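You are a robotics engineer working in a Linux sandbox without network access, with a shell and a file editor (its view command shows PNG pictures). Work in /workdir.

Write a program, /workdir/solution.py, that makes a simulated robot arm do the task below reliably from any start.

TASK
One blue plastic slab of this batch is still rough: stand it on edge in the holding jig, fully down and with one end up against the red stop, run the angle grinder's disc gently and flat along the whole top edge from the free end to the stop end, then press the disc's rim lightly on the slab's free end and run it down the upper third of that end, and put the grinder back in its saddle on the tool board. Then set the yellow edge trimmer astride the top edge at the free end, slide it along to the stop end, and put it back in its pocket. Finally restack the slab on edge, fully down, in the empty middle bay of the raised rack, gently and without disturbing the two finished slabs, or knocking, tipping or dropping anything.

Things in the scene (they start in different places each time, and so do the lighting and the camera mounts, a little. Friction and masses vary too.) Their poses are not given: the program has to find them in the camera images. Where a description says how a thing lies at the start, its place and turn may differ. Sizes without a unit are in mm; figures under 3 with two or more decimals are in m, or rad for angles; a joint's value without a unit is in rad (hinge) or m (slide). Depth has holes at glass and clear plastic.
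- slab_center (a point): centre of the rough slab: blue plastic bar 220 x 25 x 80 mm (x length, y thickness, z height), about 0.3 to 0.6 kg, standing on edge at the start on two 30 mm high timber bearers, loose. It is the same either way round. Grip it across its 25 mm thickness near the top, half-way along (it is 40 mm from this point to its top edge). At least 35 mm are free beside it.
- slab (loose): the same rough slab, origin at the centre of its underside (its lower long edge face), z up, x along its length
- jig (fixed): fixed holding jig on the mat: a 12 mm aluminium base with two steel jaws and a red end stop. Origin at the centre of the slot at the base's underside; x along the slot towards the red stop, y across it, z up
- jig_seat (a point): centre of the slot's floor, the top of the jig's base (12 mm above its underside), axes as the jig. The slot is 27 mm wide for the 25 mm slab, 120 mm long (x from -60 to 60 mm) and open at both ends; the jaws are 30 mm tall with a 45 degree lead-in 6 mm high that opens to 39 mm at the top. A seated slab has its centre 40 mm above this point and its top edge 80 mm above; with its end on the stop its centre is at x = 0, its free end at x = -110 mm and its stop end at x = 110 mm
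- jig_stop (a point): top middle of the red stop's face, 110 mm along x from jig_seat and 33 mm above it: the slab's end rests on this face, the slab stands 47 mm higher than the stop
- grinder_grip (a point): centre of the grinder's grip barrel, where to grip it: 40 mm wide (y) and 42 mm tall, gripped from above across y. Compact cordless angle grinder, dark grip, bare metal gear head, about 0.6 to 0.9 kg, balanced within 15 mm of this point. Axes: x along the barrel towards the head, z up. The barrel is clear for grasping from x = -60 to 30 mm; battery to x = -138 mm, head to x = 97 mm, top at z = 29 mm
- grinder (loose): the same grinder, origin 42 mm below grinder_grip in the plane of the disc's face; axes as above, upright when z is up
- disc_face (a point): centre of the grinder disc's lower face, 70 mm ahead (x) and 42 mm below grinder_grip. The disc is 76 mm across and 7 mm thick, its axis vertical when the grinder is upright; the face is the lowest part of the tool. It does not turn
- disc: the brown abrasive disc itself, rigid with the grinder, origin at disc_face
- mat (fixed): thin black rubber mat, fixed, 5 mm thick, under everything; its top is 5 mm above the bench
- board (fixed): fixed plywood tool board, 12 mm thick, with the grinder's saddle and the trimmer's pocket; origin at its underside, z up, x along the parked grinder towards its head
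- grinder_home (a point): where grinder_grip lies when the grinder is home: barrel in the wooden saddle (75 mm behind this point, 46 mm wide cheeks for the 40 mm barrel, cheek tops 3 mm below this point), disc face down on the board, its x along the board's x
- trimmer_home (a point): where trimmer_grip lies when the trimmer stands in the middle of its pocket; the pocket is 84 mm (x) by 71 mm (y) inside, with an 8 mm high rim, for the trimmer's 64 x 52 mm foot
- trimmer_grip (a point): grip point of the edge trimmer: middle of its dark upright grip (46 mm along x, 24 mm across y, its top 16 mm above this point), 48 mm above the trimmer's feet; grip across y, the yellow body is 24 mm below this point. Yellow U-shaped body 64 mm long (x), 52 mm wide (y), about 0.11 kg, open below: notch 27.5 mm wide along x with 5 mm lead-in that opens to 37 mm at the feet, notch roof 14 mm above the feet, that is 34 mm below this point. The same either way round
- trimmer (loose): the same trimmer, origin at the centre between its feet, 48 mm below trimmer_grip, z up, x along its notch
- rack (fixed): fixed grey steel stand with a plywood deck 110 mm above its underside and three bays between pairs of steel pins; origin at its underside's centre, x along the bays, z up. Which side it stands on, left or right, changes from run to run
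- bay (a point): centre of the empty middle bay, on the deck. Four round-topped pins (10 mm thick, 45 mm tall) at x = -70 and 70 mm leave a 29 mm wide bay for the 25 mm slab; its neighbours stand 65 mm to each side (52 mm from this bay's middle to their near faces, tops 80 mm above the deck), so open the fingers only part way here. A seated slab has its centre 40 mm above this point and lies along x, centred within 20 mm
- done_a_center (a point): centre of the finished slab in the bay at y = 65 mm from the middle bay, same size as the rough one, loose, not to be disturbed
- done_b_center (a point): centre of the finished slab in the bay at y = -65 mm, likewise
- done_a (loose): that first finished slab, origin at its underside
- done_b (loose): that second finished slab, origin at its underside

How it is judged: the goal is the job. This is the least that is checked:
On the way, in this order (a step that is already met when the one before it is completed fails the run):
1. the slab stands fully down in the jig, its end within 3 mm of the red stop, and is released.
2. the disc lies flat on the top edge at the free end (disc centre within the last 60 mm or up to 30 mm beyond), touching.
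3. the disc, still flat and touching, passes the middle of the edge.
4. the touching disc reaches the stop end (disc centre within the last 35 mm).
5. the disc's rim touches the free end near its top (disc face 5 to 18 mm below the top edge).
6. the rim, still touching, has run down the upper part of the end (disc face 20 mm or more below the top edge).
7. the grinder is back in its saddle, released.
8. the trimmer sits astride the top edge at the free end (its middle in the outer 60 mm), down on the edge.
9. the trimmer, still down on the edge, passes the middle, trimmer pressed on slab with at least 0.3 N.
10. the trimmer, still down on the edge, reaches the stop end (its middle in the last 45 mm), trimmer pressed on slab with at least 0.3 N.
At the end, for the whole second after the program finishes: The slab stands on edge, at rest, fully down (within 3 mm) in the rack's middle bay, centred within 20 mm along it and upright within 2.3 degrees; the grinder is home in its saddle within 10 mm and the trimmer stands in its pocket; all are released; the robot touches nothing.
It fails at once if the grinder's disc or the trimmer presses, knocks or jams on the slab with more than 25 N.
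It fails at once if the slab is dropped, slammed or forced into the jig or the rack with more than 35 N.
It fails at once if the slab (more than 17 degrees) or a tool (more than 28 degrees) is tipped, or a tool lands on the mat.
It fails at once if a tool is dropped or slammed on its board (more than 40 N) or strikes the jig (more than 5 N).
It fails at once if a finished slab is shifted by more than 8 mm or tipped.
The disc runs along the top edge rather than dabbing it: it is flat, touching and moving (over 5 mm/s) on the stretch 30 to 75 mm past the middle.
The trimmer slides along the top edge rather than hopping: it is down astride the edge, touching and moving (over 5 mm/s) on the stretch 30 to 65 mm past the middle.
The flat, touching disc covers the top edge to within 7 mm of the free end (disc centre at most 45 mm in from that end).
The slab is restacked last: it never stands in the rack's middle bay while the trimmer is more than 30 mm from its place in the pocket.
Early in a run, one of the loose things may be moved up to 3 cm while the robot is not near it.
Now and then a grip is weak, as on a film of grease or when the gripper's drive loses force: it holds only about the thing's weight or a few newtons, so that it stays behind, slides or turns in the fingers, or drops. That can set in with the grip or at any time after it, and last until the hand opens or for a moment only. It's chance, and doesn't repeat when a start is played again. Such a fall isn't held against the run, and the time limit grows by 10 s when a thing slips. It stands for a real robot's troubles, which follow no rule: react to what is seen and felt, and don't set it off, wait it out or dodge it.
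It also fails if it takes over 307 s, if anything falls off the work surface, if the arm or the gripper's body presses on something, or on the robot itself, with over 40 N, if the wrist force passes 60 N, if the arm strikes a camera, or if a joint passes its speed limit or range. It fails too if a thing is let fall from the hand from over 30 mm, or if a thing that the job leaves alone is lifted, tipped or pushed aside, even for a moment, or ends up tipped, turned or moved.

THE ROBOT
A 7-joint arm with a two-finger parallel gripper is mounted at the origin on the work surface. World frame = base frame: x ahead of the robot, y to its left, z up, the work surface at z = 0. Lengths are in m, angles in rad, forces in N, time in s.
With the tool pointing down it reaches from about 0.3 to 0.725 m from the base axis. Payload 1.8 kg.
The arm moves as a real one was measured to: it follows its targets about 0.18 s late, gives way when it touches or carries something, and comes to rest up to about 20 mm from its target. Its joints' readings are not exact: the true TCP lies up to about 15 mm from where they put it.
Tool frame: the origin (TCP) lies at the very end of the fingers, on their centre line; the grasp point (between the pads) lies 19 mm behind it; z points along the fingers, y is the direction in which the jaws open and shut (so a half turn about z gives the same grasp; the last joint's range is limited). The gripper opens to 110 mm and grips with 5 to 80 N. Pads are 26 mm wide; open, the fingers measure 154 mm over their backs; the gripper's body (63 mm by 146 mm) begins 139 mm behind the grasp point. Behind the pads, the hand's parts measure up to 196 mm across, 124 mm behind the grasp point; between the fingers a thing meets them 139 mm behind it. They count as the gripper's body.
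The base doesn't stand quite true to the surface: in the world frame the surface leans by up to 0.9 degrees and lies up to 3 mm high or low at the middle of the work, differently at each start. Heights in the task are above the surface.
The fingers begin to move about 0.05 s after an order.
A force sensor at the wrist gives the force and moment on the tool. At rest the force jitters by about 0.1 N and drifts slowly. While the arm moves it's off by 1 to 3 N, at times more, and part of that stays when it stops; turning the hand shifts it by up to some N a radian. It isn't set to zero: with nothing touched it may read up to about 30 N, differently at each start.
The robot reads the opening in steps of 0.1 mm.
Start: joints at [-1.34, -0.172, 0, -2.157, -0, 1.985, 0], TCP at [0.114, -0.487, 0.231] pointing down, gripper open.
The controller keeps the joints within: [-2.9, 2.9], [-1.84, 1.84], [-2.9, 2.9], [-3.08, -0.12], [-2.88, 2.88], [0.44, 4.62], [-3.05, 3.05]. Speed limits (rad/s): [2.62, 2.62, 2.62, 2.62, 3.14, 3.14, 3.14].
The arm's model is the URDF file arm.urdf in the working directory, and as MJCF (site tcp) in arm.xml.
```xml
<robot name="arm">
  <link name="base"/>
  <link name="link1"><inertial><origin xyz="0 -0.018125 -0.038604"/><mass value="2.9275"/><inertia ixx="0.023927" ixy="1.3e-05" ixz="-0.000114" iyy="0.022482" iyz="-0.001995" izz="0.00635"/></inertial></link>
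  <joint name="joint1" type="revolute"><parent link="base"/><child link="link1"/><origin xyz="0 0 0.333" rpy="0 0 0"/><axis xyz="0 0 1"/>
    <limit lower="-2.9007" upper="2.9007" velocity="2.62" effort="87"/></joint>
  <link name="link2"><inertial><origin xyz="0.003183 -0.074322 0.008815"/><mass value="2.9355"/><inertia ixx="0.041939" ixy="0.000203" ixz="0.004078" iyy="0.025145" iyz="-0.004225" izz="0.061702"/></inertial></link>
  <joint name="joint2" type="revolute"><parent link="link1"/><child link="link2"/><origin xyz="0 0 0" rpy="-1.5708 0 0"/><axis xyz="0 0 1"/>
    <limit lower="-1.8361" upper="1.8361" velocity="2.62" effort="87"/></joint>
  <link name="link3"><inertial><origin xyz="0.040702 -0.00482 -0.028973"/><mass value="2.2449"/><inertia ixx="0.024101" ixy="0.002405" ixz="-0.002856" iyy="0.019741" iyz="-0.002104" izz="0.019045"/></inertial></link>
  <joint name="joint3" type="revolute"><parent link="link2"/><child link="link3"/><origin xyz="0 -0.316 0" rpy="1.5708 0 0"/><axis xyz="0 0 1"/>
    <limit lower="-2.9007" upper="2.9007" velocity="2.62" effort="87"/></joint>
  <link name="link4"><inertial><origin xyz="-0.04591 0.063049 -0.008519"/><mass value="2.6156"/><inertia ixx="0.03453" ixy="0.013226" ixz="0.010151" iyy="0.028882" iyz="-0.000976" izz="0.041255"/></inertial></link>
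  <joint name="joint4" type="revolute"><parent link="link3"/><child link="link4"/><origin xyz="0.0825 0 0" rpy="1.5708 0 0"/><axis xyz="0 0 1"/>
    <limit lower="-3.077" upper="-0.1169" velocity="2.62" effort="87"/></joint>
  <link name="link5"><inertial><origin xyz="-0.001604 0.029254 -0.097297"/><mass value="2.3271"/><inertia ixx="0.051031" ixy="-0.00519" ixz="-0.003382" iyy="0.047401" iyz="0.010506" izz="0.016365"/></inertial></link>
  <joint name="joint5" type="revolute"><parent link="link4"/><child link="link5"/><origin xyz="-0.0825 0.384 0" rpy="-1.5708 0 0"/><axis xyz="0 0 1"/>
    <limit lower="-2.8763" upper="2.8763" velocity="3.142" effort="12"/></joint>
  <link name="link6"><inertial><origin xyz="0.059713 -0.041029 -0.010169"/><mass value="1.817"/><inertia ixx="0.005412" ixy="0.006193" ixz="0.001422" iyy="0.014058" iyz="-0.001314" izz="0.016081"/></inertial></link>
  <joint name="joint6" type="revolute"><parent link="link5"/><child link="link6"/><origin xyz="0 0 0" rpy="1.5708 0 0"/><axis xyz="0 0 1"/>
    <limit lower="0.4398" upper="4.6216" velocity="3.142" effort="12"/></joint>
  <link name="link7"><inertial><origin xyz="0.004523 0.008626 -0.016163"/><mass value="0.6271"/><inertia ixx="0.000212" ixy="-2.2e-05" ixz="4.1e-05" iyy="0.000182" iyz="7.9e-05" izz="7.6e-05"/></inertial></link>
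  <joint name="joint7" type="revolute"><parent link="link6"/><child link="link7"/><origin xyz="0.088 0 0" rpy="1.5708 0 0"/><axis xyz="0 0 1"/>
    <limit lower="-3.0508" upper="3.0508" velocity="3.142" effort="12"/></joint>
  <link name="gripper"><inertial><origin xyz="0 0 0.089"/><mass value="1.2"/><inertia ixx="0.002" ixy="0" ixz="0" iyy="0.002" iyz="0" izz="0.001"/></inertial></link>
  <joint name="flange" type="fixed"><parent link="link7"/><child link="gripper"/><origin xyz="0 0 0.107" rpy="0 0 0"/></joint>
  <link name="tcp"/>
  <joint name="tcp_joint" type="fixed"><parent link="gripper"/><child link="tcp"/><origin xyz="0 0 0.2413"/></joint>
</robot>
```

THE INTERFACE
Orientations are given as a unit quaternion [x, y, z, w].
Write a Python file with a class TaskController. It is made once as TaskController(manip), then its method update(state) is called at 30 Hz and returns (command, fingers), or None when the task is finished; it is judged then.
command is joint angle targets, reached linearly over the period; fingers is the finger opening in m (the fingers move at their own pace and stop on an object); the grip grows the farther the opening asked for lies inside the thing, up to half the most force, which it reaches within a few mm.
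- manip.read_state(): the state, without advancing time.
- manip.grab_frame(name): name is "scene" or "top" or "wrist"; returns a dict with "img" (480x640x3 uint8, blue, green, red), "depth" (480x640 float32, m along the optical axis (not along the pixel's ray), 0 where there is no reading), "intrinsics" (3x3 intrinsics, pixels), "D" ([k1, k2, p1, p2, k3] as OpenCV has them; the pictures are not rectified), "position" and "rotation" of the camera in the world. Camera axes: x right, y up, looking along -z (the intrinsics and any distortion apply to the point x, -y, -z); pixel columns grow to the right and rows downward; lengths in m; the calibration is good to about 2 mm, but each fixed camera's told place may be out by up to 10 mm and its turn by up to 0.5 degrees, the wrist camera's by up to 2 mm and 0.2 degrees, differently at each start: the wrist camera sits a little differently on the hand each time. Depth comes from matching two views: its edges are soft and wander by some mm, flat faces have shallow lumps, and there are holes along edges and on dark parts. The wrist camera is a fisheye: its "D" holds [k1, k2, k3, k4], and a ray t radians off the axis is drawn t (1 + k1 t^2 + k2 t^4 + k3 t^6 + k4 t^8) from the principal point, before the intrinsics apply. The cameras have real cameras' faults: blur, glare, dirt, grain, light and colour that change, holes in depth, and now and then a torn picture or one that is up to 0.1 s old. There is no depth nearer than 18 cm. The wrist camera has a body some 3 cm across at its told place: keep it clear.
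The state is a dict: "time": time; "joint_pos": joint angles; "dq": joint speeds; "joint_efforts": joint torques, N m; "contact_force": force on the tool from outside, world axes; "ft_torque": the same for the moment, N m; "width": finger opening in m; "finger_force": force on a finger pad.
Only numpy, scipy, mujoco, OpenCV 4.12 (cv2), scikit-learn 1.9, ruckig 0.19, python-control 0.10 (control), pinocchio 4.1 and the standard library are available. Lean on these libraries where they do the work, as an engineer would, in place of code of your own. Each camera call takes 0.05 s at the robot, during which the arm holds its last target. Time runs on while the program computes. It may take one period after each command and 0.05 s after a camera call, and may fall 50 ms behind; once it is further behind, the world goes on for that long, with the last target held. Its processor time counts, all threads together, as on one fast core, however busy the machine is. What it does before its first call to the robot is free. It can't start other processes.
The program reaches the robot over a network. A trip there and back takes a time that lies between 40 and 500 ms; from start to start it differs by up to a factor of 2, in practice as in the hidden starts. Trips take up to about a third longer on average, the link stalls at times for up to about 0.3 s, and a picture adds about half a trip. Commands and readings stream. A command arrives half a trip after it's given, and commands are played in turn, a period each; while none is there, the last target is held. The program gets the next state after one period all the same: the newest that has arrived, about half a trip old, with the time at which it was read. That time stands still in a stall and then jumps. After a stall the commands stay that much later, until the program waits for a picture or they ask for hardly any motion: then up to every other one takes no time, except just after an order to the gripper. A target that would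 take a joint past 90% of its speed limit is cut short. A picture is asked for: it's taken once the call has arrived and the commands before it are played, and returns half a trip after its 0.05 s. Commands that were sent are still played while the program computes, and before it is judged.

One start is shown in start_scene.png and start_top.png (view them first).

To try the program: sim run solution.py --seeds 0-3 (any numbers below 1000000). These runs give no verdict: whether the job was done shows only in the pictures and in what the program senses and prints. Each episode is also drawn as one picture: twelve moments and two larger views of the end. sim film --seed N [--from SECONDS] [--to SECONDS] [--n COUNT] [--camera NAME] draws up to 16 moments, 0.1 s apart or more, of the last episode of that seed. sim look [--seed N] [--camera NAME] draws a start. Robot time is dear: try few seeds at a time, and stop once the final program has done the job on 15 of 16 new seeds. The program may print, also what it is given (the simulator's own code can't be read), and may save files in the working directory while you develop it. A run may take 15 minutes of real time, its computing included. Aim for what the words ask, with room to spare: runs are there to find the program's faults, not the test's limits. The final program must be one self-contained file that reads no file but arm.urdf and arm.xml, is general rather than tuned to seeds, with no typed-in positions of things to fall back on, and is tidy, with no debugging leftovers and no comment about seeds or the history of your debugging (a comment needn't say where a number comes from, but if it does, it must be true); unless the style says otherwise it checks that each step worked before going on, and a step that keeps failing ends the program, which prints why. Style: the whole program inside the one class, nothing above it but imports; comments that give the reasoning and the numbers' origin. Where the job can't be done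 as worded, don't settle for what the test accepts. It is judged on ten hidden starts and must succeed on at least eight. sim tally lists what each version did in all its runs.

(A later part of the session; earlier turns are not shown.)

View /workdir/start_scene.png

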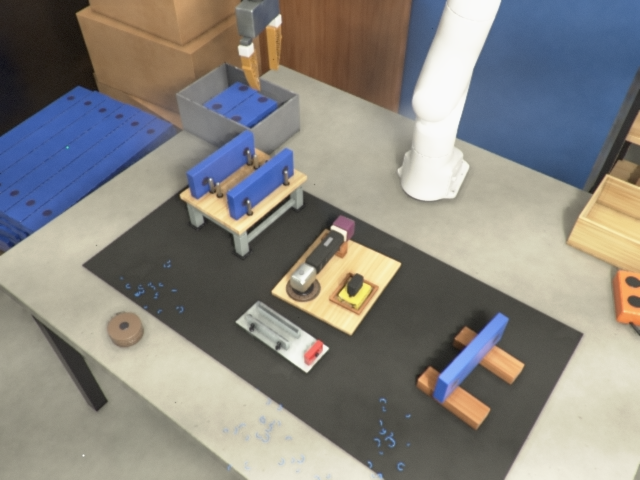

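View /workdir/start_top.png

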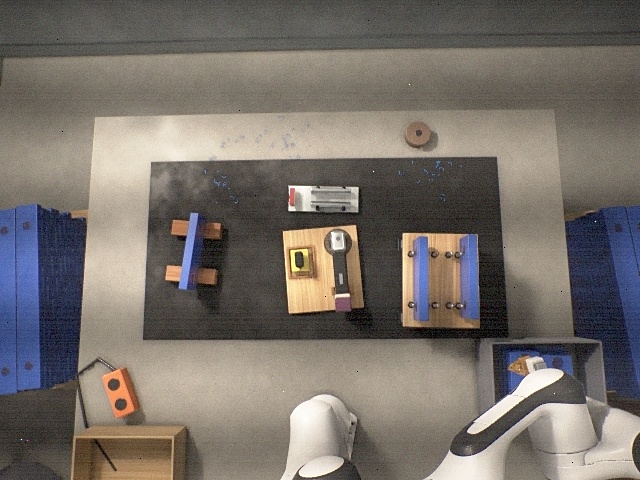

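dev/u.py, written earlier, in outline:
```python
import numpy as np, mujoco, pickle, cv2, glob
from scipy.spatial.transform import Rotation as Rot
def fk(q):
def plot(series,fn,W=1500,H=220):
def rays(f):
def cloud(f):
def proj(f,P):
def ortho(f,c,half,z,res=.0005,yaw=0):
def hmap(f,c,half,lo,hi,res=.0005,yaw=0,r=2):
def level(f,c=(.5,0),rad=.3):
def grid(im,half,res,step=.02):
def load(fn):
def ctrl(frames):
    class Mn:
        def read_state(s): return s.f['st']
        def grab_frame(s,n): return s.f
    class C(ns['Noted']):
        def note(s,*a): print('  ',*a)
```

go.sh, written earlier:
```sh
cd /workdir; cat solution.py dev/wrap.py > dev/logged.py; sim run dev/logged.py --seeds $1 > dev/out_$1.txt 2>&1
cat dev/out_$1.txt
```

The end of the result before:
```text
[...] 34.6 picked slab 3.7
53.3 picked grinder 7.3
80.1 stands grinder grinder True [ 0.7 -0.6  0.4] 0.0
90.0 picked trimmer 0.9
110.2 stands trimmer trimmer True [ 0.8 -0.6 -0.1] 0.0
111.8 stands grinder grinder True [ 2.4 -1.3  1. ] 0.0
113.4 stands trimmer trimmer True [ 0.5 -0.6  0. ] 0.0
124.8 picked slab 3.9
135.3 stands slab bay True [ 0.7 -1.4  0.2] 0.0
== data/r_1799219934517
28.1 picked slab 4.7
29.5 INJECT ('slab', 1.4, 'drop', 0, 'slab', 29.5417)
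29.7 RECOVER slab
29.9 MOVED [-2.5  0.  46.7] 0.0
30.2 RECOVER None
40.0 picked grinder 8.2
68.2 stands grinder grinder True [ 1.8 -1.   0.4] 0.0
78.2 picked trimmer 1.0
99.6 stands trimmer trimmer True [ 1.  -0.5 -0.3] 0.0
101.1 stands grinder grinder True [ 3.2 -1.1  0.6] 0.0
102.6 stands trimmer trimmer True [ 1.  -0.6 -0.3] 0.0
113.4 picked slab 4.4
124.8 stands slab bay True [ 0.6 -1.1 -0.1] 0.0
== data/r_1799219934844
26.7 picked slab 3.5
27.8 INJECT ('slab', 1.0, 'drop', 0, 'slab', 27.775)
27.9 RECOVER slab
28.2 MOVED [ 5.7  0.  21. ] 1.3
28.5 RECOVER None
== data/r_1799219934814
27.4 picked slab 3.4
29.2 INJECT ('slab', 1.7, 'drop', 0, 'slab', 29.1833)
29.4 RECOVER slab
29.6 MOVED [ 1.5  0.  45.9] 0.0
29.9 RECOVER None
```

```bash
cd /workdir; grep 'stands slab jig' data/r_1799219934517.txt; rm data/r_1799218* ; bash dev/go.sh 21-28 q | grep -v -e drawn -e ==; for f in $(grep -o 'data/r_[0-9]*' dev/out_21-28.txt); do echo == $f; grep -e rub -e MOVED -e RECOVER -e stance -e bay -e 'stands g' -e finger $f.txt | cut -c1-120 | head -30; done
```

```text
31.8 stands slab jig True [-1.3 -0.4 -0.1] 0.0
32.9 stands slab jig True [-0.5 -0.6 -0.1] 0.0
70.8 stands slab jig True [ 0.7 -0.2 -0. ] 0.0
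seed 21: ran (117.77 s, 4.53 s of it while the program computed)
  peaks (forces smoothed over 0.04 s; joint_speed as a share of its limit): {'wrist_N': 9.84, 'joint_speed': 0.54}
  printed:
    data/r_1799220140637
    The job is done.
seed 22: ran (126.95 s, 4.71 s of it while the program computed)
  peaks (forces smoothed over 0.04 s; joint_speed as a share of its limit): {'wrist_N': 8.65, 'joint_speed': 0.54}
  printed:
    data/r_1799220141079
    The job is done.
seed 23: ran (127.0 s, 4.59 s of it while the program computed)
  peaks (forces smoothed over 0.04 s; joint_speed as a share of its limit): {'wrist_N': 10.13, 'joint_speed': 0.54}
  printed:
    data/r_1799220144722
    42 s, grinding: the grip on the grinder is giving way
    The job is done.
seed 24: ran (122.52 s, 4.07 s of it while the program computed)
  peaks (forces smoothed over 0.04 s; joint_speed as a share of its limit): {'wrist_N': 8.51, 'joint_speed': 0.54}
  printed:
    data/r_1799220137401
    The job is done.
seed 25: ran (121.83 s, 3.78 s of it while the program computed)
  peaks (forces smoothed over 0.04 s; joint_speed as a share of its limit): {'wrist_N': 8.32, 'joint_speed': 0.54}
  printed:
    data/r_1799220318166
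    The job is done.
seed 26: ran (170.65 s, 5.08 s of it while the program computed)
  peaks (forces smoothed over 0.04 s; joint_speed as a share of its limit): {'wrist_N': 9.84, 'joint_speed': 0.56}
  printed:
    data/r_1799220327519
    51 s, grinding: the grinder does not run evenly on the slab
    103 s: weak grip on the trimmer, taking it afresh
    108 s, trimming: the grip on the trimmer is giving way
    The job is done.
seed 27: ran (158.84 s, 4.46 s of it while the program computed)
  peaks (forces smoothed over 0.04 s; joint_speed as a share of its limit): {'wrist_N': 8.99, 'joint_speed': 0.54}
  printed:
    data/r_1799220340393
    50 s, grinding: the grip on the grinder is giving way
    100 s, trimming: the grip on the trimmer is giving way
    The job is done.
seed 28: ran (65.78 s, 3.46 s of it while the program computed)
  peaks (forces smoothed over 0.04 s; joint_speed as a share of its limit): {'wrist_N': 10.66, 'joint_speed': 0.53}
  printed:
    data/r_1799220356045
    56 s, grinding: the rack stands too close to the slab to leave room for the grinder
    Stopped: grinding has failed: the rack stands too close to the slab to leave room for the grinder.
8 run
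== data/r_1799220140637
43.1 stance -90 r 0.597 gap 50.4
53.5 rub grinder [-94.8  -0.8   0.6] [94.2 -0.1 -0.6] F [2.7 3.  4.  4.8] tilt 0.1
54.1 stance -100 r 0.605 gap 69.6
59.8 rub grinder [-148.3   -0.4  -11.2] [-148.    -0.7  -29.4] F [2.2 2.6 3.2 4. ] tilt 0.1
68.3 stands grinder grinder True [0.4 0.1 0.4] 0.0
88.5 rub trimmer [-84.2  -0.2   0.6] [85.   0.1  0.4] F [4.  1.6 3.3 5.4] tilt 0.1
116.3 stands slab bay True [0.4 0.3 0.3] 0.1
== data/r_1799220141079
46.7 stance -100 r 0.601 gap 50.0
57.4 rub grinder [-94.6  -0.7   0.3] [94.4 -0.  -0.7] F [2.8 3.2 4.2 5.2] tilt 0.1
57.9 stance -100 r 0.622 gap 41.4
64.0 rub grinder [-148.1   -0.9  -11.1] [-147.8   -0.9  -29.2] F [2.3 2.7 3.2 4.2] tilt 0.1
73.5 stands grinder grinder True [ 0.5 -0.7  0.5] 0.0
95.4 rub trimmer [-84.2  -0.2  -0. ] [84.9  0.1 -0.2] F [3.8 2.7 3.5 5.2] tilt 0.1
125.5 stands slab bay True [ 0.9 -0.7 -0.3] 0.1
== data/r_1799220144722
41.5 RECOVER grinder
41.8 MOVED [ 7.5  0.  18.7] 0.0
51.8 stance -90 r 0.556 gap 30.8
62.2 rub grinder [-95.1  -0.8  -0.2] [93.8 -0.3 -1.1] F [2.8 3.2 4.1 5. ] tilt 0.0
62.8 stance -100 r 0.566 gap 42.0
68.5 rub grinder [-148.5   -1.2  -10.9] [-148.1   -0.7  -29. ] F [2.4 2.7 3.2 3.5] tilt 0.1
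76.8 stands grinder grinder True [ 0.4 -0.2  0.3] 0.0
96.3 rub trimmer [-84.5   0.1  -0.3] [84.8  0.8 -0.3] F [3.8 1.8 3.3 5.2] tilt 0.1
125.5 stands slab bay True [ 1.  -0.3 -0.2] 0.0
== data/r_1799220137401
45.3 stance 60 r 0.672 gap 49.8
58.4 rub grinder [-95.4   0.2   0.4] [93.5  0.2 -0.2] F [2.6 3.2 4.  4.7] tilt 0.1
59.0 stance -90 r 0.536 gap 57.5
65.9 rub grinder [-149.    -0.5  -11.2] [-149.    -0.2  -29.5] F [2.2 1.7 3.  4. ] tilt 0.1
74.2 stands grinder grinder True [-1.1 -0.7  0.1] 0.0
93.3 rub trimmer [-85.4  -0.2  -0.1] [83.9  0.2 -0.2] F [3.8 1.7 3.3 5.3] tilt 0.1
121.1 stands slab bay True [ 1.   0.2 -0.5] 0.0
== data/r_1799220318166
43.1 stance -90 r 0.641 gap 50.0
53.8 rub grinder [-95.4  -0.7   0.6] [93.5  0.  -0.6] F [2.7 2.9 4.  5.1] tilt 0.1
54.6 stance -100 r 0.649 gap 69.7
60.5 rub grinder [-148.9   -0.8  -10.7] [-148.6   -0.8  -28.8] F [2.3 2.8 3.2 3.9] tilt 0.1
69.9 stands grinder grinder True [-1.4  0.1  0.2] 0.1
90.8 rub trimmer [-84.2   0.1   0.2] [84.8  0.   0.1] F [4.  1.8 3.3 5.7] tilt 0.1
120.4 stands slab bay True [ 1.   0.2 -0.2] 0.0
== data/r_1799220327519
44.1 stance -90 r 0.644 gap 49.9
50.6 RECOVER grinder
50.9 MOVED [-4.3  0.   0.5] 6.9
68.0 stance -90 r 0.645 gap 50.0
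78.9 rub grinder [-95.   -1.4   0.2] [94.1  1.5 -0.9] F [2.9 3.1 4.  5.3] tilt 0.1
79.7 stance -100 r 0.658 gap 69.9
85.8 rub grinder [-147.7   -0.8  -11. ] [-147.3   -0.5  -29.2] F [2.1 2.5 3.1 3.9] tilt 0.1
94.8 stands grinder grinder True [-3.8  0.2  0.1] 0.0
107.6 RECOVER trimmer
108.0 ** finger 26.6 22.2
108.1 ** finger 18.1 22.8
138.9 rub trimmer [-84.2   0.    0.1] [84.9  1.  -0. ] F [3.9 2.  3.3 5.7] tilt 0.1
169.2 stands slab bay True [ 0.4  0.1 -0.2] 0.0
== data/r_1799220340393
46.9 stance -90 r 0.595 gap 50.0
49.6 RECOVER grinder
49.7 MOVED [3.5 0.  5.7] 0.0
65.9 stance -90 r 0.595 gap 50.0
76.5 rub grinder [-95.   -0.8  -0.1] [94.1  0.3 -1. ] F [2.9 3.1 4.1 5.2] tilt 0.0
77.2 stance -100 r 0.609 gap 69.3
83.1 rub grinder [-148.2   -1.1  -10.9] [-1.479e+02 -1.000e-01 -2.920e+01] F [1.6 2.7 3.2 3.8] tilt 0.1
91.9 stands grinder grinder True [-0.2 -0.8  0.2] 0.0
100.3 ** finger 36.8 21.8
100.4 RECOVER trimmer
100.5 ** finger 32.7 22.1
100.6 ** finger 30.6 22.2
127.5 rub trimmer [-84.9   0.2  -0.3] [84.6  1.1 -0.4] F [3.7 1.6 3.4 5.2] tilt 0.0
157.4 stands slab bay True [ 0.6 -0.1 -0.2] 0.0
== data/r_1799220356045
44.9 stance -90 r 0.625 gap 43.1
55.7 rub grinder [-94.6  -1.3   0.3] [94.5 -0.2 -0.4] F [3.  3.1 4.  5.5] tilt 0.0
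56.4 RECOVER grinder
```

```bash
cd /workdir; cat > dev/a17.py <<'E'
from u import *
import sys
L,F=load(sys.argv[1]); f=[f for f in F if f['held']=='grinder'][1]
c=ctrl(F); c.use(f); E=c.top_edge(); e=np.linalg.inv(E)
R=e@c.poses['rack']; print('corners',c.apply(R,np.array([[.13,.105,.11],[-.13,.105,.11],[.13,-.105,.11]]))*1e3, E[:3,3])
c.opening=.028; pts=c.moving_points(); off=np.linalg.norm((c.apply(c.grip,pts)-c.DISC)[:,:2],axis=1)>.04
for b in (0,-.011,-.016,-.02,-.025,-.03):
  x=-.11-np.sqrt(.038**2-max(abs(b)-.0125,0)**2); best=[]
  for yaw in range(-180,180,10):
    P=[E@c.pose(xx,b,z,np.radians(yaw))@c.pose(*-c.DISC)@c.grip for xx,z in [(x-.007,-.011),(x,-.03)]]; W=np.array([c.apply(p,pts) for p in P])
    best.append((round(min(c.clearance(W[:,off]),c.clearance(W[:,~off],'slab'))*1e3,1),round(c.clearance(W[:,off])*1e3,1),yaw,round(np.hypot(*P[0][:2,3]),3)))
  print(b,sorted(best)[-3:])
cv2.imwrite('m.png',np.hstack([F[1]['img'],f['img']]))
E
python dev/a17.py r_1799220356045; sim tally
```

View /workdir/m.png

```text
corners [[-173.2732   20.2543   18.0138]
 [-240.4545  271.4248   18.2111]
 [-376.1417  -34.0076   18.0779]] [ 0.6844 -0.093   0.1022]
0 [(np.float64(0.0), np.float64(37.7), 60, np.float64(0.777)), (np.float64(0.0), np.float64(42.8), 80, np.float64(0.78)), (np.float64(0.0), np.float64(48.7), 70, np.float64(0.78))]
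-0.011 [(np.float64(0.9), np.float64(23.1), 40, np.float64(0.777)), (np.float64(0.9), np.float64(39.6), 100, np.float64(0.786)), (np.float64(1.3), np.float64(57.7), 70, np.float64(0.79))]
-0.016 [(np.float64(4.1), np.float64(7.1), -110, np.float64(0.651)), (np.float64(4.3), np.float64(38.0), 110, np.float64(0.786)), (np.float64(4.6), np.float64(56.3), 80, np.float64(0.796))]
-0.02 [(np.float64(7.6), np.float64(55.7), 60, np.float64(0.796)), (np.float64(7.9), np.float64(19.8), 30, np.float64(0.778)), (np.float64(8.0), np.float64(14.6), 140, np.float64(0.764))]
-0.025 [(np.float64(12.5), np.float64(25.0), 30, np.float64(0.782)), (np.float64(12.5), np.float64(58.5), 90, np.float64(0.803)), (np.float64(12.8), np.float64(59.6), 60, np.float64(0.801))]
-0.03 [(np.float64(17.7), np.float64(45.4), 120, np.float64(0.792)), (np.float64(17.9), np.float64(62.8), 90, np.float64(0.807)), (np.float64(18.0), np.float64(63.7), 60, np.float64(0.805))]
version 1, dev/probe1.py: 1 runs, on seeds 1; peak wrist force 1 N, highest fall 0 mm, largest shift of a thing to be left alone 0 mm
version 2, dev/probe2.py: 12 runs, on seeds 2-13; peak wrist force 0 N, highest fall 0 mm, largest shift of a thing to be left alone 0 mm
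version 3, dev/logged.py: 1 runs, on seeds 2; peak wrist force 7 N, highest fall 0 mm, largest shift of a thing to be left alone 0 mm
version 4, dev/logged.py: 1 runs, on seeds 2; peak wrist force 10 N, highest fall 0 mm, largest shift of a thing to be left alone 0 mm
version 5, dev/logged.py: 4 runs, on seeds 3-6; peak wrist force 10 N, highest fall 0 mm, largest shift of a thing to be left alone 0 mm
version 6, dev/logged.py: 4 runs, on seeds 4-7; peak wrist force 10 N, highest fall 0 mm, largest shift of a thing to be left alone 0 mm
version 7, dev/logged.py: 4 runs, on seeds 8-11; peak wrist force 10 N, highest fall 0 mm, largest shift of a thing to be left alone 0 mm
version 8, dev/logged.py: 4 runs, on seeds 8,117,125,143; peak wrist force 11 N, highest fall 0 mm, largest shift of a thing to be left alone 0 mm
version 9, dev/injected.py: 4 runs, on seeds 12-15; peak wrist force 14 N, highest fall 14 mm, largest shift of a thing to be left alone 0 mm
version 10, dev/injected.py: 4 runs, on seeds 16-19; peak wrist force 58 N, highest fall 50 mm, largest shift of a thing to be left alone 0 mm
version 11, dev/injected.py: 4 runs, on seeds 17,20,134,146; peak wrist force 11 N, highest fall 32 mm, largest shift of a thing to be left alone 0 mm
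version 12, dev/logged.py: 8 runs, on seeds 21-28; peak wrist force 11 N, highest fall 0 mm, largest shift of a thing to be left alone 0 mm
The program as it stands hasn't run.
```

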